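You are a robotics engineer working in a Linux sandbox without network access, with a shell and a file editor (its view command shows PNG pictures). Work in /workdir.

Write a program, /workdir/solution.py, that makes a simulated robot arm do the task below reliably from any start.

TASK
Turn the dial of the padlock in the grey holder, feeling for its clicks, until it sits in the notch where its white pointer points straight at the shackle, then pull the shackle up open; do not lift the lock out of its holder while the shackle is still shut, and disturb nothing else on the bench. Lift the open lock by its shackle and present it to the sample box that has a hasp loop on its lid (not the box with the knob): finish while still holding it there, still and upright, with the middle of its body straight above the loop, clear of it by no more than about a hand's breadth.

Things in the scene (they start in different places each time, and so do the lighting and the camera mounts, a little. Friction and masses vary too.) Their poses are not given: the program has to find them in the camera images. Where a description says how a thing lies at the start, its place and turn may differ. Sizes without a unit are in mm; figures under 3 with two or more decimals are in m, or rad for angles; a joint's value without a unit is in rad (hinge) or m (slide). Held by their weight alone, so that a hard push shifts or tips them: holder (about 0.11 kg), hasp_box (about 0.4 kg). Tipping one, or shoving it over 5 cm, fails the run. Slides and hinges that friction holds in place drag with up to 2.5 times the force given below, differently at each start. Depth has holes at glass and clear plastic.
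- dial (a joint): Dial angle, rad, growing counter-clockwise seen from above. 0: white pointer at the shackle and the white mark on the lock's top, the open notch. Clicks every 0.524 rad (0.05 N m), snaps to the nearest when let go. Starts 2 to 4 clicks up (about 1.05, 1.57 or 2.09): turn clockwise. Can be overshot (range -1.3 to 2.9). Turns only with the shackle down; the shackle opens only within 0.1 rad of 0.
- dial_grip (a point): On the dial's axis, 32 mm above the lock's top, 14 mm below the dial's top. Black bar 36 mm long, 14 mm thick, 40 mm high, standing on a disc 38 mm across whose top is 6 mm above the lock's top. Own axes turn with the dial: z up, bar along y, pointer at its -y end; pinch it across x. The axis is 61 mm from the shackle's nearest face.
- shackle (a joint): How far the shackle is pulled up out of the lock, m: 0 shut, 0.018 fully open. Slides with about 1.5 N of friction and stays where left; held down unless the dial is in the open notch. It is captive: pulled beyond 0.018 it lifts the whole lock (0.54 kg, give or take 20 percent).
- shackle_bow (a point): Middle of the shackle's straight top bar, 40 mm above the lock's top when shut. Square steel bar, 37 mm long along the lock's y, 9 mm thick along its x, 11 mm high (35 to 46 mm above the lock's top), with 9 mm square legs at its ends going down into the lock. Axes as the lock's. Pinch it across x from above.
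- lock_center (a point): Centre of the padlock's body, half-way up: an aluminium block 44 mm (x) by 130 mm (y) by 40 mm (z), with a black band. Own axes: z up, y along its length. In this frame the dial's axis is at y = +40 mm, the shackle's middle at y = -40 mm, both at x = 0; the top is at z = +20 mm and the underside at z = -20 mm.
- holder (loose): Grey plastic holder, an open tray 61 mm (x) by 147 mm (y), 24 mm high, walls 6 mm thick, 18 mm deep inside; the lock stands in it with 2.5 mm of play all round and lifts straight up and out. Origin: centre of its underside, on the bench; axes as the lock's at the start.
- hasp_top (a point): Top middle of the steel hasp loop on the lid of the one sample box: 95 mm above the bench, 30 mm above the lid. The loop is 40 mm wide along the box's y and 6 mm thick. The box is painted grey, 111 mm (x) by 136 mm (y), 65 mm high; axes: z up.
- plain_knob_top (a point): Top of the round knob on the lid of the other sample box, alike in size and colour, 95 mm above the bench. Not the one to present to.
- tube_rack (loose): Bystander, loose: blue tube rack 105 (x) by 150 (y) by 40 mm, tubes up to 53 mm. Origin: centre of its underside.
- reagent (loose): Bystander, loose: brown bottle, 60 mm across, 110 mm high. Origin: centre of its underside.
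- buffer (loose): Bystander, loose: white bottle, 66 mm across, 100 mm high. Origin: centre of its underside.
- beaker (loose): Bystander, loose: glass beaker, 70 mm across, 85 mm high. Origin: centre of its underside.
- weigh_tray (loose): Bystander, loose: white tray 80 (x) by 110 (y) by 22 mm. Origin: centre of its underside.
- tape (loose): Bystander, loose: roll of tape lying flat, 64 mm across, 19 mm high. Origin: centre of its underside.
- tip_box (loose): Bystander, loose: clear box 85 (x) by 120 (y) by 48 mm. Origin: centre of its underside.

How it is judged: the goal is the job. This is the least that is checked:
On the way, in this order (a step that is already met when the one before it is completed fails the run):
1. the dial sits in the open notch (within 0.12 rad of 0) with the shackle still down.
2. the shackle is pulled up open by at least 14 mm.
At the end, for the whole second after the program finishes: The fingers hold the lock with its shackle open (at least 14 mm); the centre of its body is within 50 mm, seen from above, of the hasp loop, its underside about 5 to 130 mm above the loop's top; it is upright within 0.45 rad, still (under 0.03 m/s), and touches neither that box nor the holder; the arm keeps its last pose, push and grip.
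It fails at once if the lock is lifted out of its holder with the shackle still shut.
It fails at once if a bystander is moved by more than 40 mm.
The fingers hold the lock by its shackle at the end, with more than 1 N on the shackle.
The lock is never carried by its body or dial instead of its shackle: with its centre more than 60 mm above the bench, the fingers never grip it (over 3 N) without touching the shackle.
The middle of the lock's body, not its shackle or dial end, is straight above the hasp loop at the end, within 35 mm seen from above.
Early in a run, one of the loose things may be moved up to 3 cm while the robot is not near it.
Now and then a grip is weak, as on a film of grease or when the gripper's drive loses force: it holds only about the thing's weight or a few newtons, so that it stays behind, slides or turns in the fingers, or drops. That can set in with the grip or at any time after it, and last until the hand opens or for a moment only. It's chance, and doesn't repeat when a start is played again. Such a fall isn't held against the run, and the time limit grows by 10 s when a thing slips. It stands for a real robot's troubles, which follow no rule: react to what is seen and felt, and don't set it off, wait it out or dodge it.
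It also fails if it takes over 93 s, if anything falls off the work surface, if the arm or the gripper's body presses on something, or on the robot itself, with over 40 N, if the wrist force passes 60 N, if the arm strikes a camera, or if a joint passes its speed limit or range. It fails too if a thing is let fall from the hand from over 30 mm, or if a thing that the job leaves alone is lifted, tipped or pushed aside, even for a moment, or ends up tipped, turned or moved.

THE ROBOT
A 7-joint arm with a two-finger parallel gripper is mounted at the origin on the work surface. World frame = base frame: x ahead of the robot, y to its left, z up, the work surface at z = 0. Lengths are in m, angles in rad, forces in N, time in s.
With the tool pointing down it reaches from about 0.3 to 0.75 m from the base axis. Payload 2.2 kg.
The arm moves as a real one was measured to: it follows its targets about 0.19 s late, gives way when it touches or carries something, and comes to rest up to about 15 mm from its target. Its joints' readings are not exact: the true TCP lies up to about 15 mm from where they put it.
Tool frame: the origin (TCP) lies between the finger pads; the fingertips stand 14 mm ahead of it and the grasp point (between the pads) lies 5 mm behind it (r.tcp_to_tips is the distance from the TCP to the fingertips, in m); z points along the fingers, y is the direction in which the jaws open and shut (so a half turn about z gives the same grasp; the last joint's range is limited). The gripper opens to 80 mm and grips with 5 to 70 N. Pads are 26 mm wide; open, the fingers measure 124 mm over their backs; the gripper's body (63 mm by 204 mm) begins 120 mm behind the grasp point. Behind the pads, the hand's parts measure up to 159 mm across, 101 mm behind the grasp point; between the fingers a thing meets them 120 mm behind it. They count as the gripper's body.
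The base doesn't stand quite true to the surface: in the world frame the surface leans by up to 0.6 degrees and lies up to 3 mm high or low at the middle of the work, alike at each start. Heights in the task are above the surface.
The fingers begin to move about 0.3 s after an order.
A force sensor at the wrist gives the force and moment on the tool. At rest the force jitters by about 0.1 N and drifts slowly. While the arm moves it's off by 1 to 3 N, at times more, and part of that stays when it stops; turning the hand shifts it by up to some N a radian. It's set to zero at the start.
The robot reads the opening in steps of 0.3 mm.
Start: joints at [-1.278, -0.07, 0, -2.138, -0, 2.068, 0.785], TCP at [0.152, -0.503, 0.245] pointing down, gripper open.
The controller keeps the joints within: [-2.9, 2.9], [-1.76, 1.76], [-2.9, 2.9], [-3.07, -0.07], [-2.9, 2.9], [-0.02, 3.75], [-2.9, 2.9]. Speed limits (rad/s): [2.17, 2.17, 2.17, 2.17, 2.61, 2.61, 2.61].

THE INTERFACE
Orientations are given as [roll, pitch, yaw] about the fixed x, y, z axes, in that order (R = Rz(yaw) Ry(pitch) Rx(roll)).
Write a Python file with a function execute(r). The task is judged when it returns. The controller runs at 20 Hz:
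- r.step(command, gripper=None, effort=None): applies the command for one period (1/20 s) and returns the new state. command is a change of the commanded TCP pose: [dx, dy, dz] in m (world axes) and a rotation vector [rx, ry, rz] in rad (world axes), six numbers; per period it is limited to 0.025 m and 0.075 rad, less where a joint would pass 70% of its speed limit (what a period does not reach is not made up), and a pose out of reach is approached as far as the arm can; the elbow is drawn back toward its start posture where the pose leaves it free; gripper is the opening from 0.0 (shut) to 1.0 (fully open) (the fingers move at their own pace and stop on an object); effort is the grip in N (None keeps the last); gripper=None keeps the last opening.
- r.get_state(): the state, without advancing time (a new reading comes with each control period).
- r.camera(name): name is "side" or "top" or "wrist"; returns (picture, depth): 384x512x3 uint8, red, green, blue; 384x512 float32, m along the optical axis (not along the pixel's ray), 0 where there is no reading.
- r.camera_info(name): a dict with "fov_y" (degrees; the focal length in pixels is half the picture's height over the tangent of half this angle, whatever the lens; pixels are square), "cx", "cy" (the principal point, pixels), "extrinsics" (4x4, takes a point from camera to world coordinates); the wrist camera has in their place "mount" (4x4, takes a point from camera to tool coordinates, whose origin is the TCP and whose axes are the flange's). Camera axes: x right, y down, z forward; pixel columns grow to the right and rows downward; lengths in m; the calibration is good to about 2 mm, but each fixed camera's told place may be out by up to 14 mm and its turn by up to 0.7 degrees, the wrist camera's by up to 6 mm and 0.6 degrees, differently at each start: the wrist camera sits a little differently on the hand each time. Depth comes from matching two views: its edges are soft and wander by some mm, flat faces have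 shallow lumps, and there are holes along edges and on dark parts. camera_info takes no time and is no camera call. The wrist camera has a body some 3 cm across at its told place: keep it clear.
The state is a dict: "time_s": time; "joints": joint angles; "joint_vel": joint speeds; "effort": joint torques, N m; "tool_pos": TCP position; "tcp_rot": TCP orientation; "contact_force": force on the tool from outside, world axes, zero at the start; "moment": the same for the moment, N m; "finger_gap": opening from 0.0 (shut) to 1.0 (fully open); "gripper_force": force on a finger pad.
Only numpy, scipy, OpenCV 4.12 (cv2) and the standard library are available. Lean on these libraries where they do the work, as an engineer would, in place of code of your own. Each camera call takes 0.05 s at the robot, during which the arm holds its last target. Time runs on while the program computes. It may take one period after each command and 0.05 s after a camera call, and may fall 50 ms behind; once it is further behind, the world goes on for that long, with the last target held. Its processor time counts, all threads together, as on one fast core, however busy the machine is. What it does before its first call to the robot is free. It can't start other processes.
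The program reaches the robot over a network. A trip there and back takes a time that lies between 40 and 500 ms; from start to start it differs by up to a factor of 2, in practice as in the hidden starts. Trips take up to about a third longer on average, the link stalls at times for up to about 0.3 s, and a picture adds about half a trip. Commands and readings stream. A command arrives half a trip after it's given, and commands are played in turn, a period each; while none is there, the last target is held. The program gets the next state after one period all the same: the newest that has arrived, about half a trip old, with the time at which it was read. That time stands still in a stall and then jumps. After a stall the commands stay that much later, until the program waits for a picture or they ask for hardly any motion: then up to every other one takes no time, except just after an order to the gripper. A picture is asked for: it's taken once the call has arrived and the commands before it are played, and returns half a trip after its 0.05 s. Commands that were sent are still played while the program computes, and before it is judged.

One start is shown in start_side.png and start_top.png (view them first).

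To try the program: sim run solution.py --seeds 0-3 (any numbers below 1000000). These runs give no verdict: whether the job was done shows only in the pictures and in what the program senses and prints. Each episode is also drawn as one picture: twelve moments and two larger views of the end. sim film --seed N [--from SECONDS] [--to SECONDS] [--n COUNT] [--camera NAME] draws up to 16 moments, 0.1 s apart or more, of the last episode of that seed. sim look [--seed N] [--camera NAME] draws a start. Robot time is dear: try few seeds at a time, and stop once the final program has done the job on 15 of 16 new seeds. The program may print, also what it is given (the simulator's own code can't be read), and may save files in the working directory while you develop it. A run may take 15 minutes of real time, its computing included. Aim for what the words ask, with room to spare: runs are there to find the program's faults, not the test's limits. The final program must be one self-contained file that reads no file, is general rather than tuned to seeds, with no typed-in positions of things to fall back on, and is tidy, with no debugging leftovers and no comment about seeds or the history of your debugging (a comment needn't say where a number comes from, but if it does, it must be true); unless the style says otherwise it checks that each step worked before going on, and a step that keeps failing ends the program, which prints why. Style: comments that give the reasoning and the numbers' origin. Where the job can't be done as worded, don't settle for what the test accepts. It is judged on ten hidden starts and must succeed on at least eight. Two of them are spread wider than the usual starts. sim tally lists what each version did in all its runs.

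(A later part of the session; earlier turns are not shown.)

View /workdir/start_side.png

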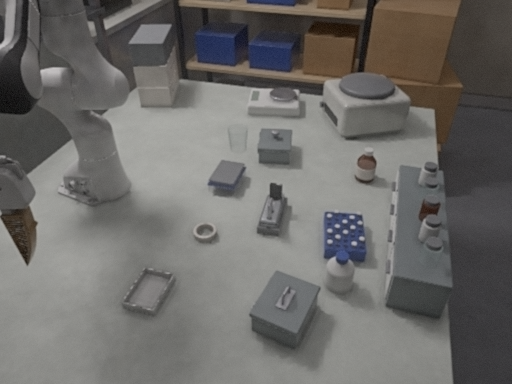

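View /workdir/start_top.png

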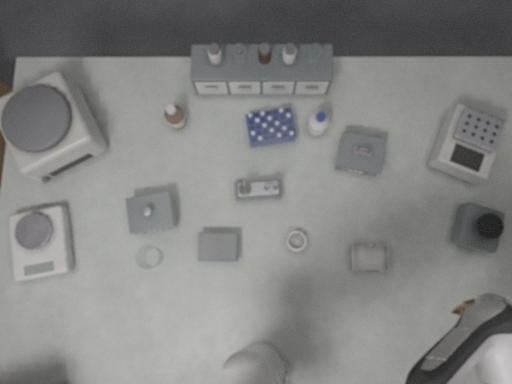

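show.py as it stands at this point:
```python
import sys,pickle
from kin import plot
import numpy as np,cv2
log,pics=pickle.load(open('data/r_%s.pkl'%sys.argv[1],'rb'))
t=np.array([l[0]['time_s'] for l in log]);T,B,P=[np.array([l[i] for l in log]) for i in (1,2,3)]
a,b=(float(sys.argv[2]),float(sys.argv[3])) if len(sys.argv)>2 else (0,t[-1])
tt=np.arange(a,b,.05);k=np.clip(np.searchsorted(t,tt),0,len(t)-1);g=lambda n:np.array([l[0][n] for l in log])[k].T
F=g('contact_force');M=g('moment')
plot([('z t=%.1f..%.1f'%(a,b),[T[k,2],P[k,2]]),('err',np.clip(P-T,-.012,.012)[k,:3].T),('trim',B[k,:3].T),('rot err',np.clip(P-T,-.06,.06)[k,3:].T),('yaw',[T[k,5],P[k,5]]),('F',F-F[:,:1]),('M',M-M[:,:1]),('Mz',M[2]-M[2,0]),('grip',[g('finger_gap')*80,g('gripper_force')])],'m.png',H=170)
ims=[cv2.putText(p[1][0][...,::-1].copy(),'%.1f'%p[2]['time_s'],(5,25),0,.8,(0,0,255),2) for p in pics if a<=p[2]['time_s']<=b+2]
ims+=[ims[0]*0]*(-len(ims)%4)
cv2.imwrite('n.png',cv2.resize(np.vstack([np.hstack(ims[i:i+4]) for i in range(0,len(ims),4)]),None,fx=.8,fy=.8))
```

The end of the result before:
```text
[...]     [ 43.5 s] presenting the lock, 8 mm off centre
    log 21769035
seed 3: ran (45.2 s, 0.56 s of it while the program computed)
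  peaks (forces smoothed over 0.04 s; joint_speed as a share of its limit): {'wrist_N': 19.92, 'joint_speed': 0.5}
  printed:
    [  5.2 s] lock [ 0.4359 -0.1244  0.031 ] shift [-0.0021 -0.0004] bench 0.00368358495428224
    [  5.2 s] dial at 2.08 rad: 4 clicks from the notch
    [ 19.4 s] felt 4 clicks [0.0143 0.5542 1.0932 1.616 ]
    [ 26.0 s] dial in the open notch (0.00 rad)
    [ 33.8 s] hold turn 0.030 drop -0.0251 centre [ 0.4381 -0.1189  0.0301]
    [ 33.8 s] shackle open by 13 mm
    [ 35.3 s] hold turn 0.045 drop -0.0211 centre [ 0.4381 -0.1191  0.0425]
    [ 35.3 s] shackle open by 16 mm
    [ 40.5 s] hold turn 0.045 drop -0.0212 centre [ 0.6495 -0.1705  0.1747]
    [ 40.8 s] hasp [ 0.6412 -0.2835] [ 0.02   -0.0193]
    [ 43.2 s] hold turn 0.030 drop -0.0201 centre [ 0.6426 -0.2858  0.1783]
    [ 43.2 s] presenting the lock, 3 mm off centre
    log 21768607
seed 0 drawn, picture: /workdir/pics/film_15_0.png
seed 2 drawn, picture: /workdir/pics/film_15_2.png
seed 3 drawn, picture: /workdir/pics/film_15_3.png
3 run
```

```bash
cd /workdir; python3 show.py 21768332 9 44; cp m.png m0.png; cp n.png n0.png;  python3 show.py 21769035 8 44
```

View /workdir/m0.png

View /workdir/n0.png

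View /workdir/m.png

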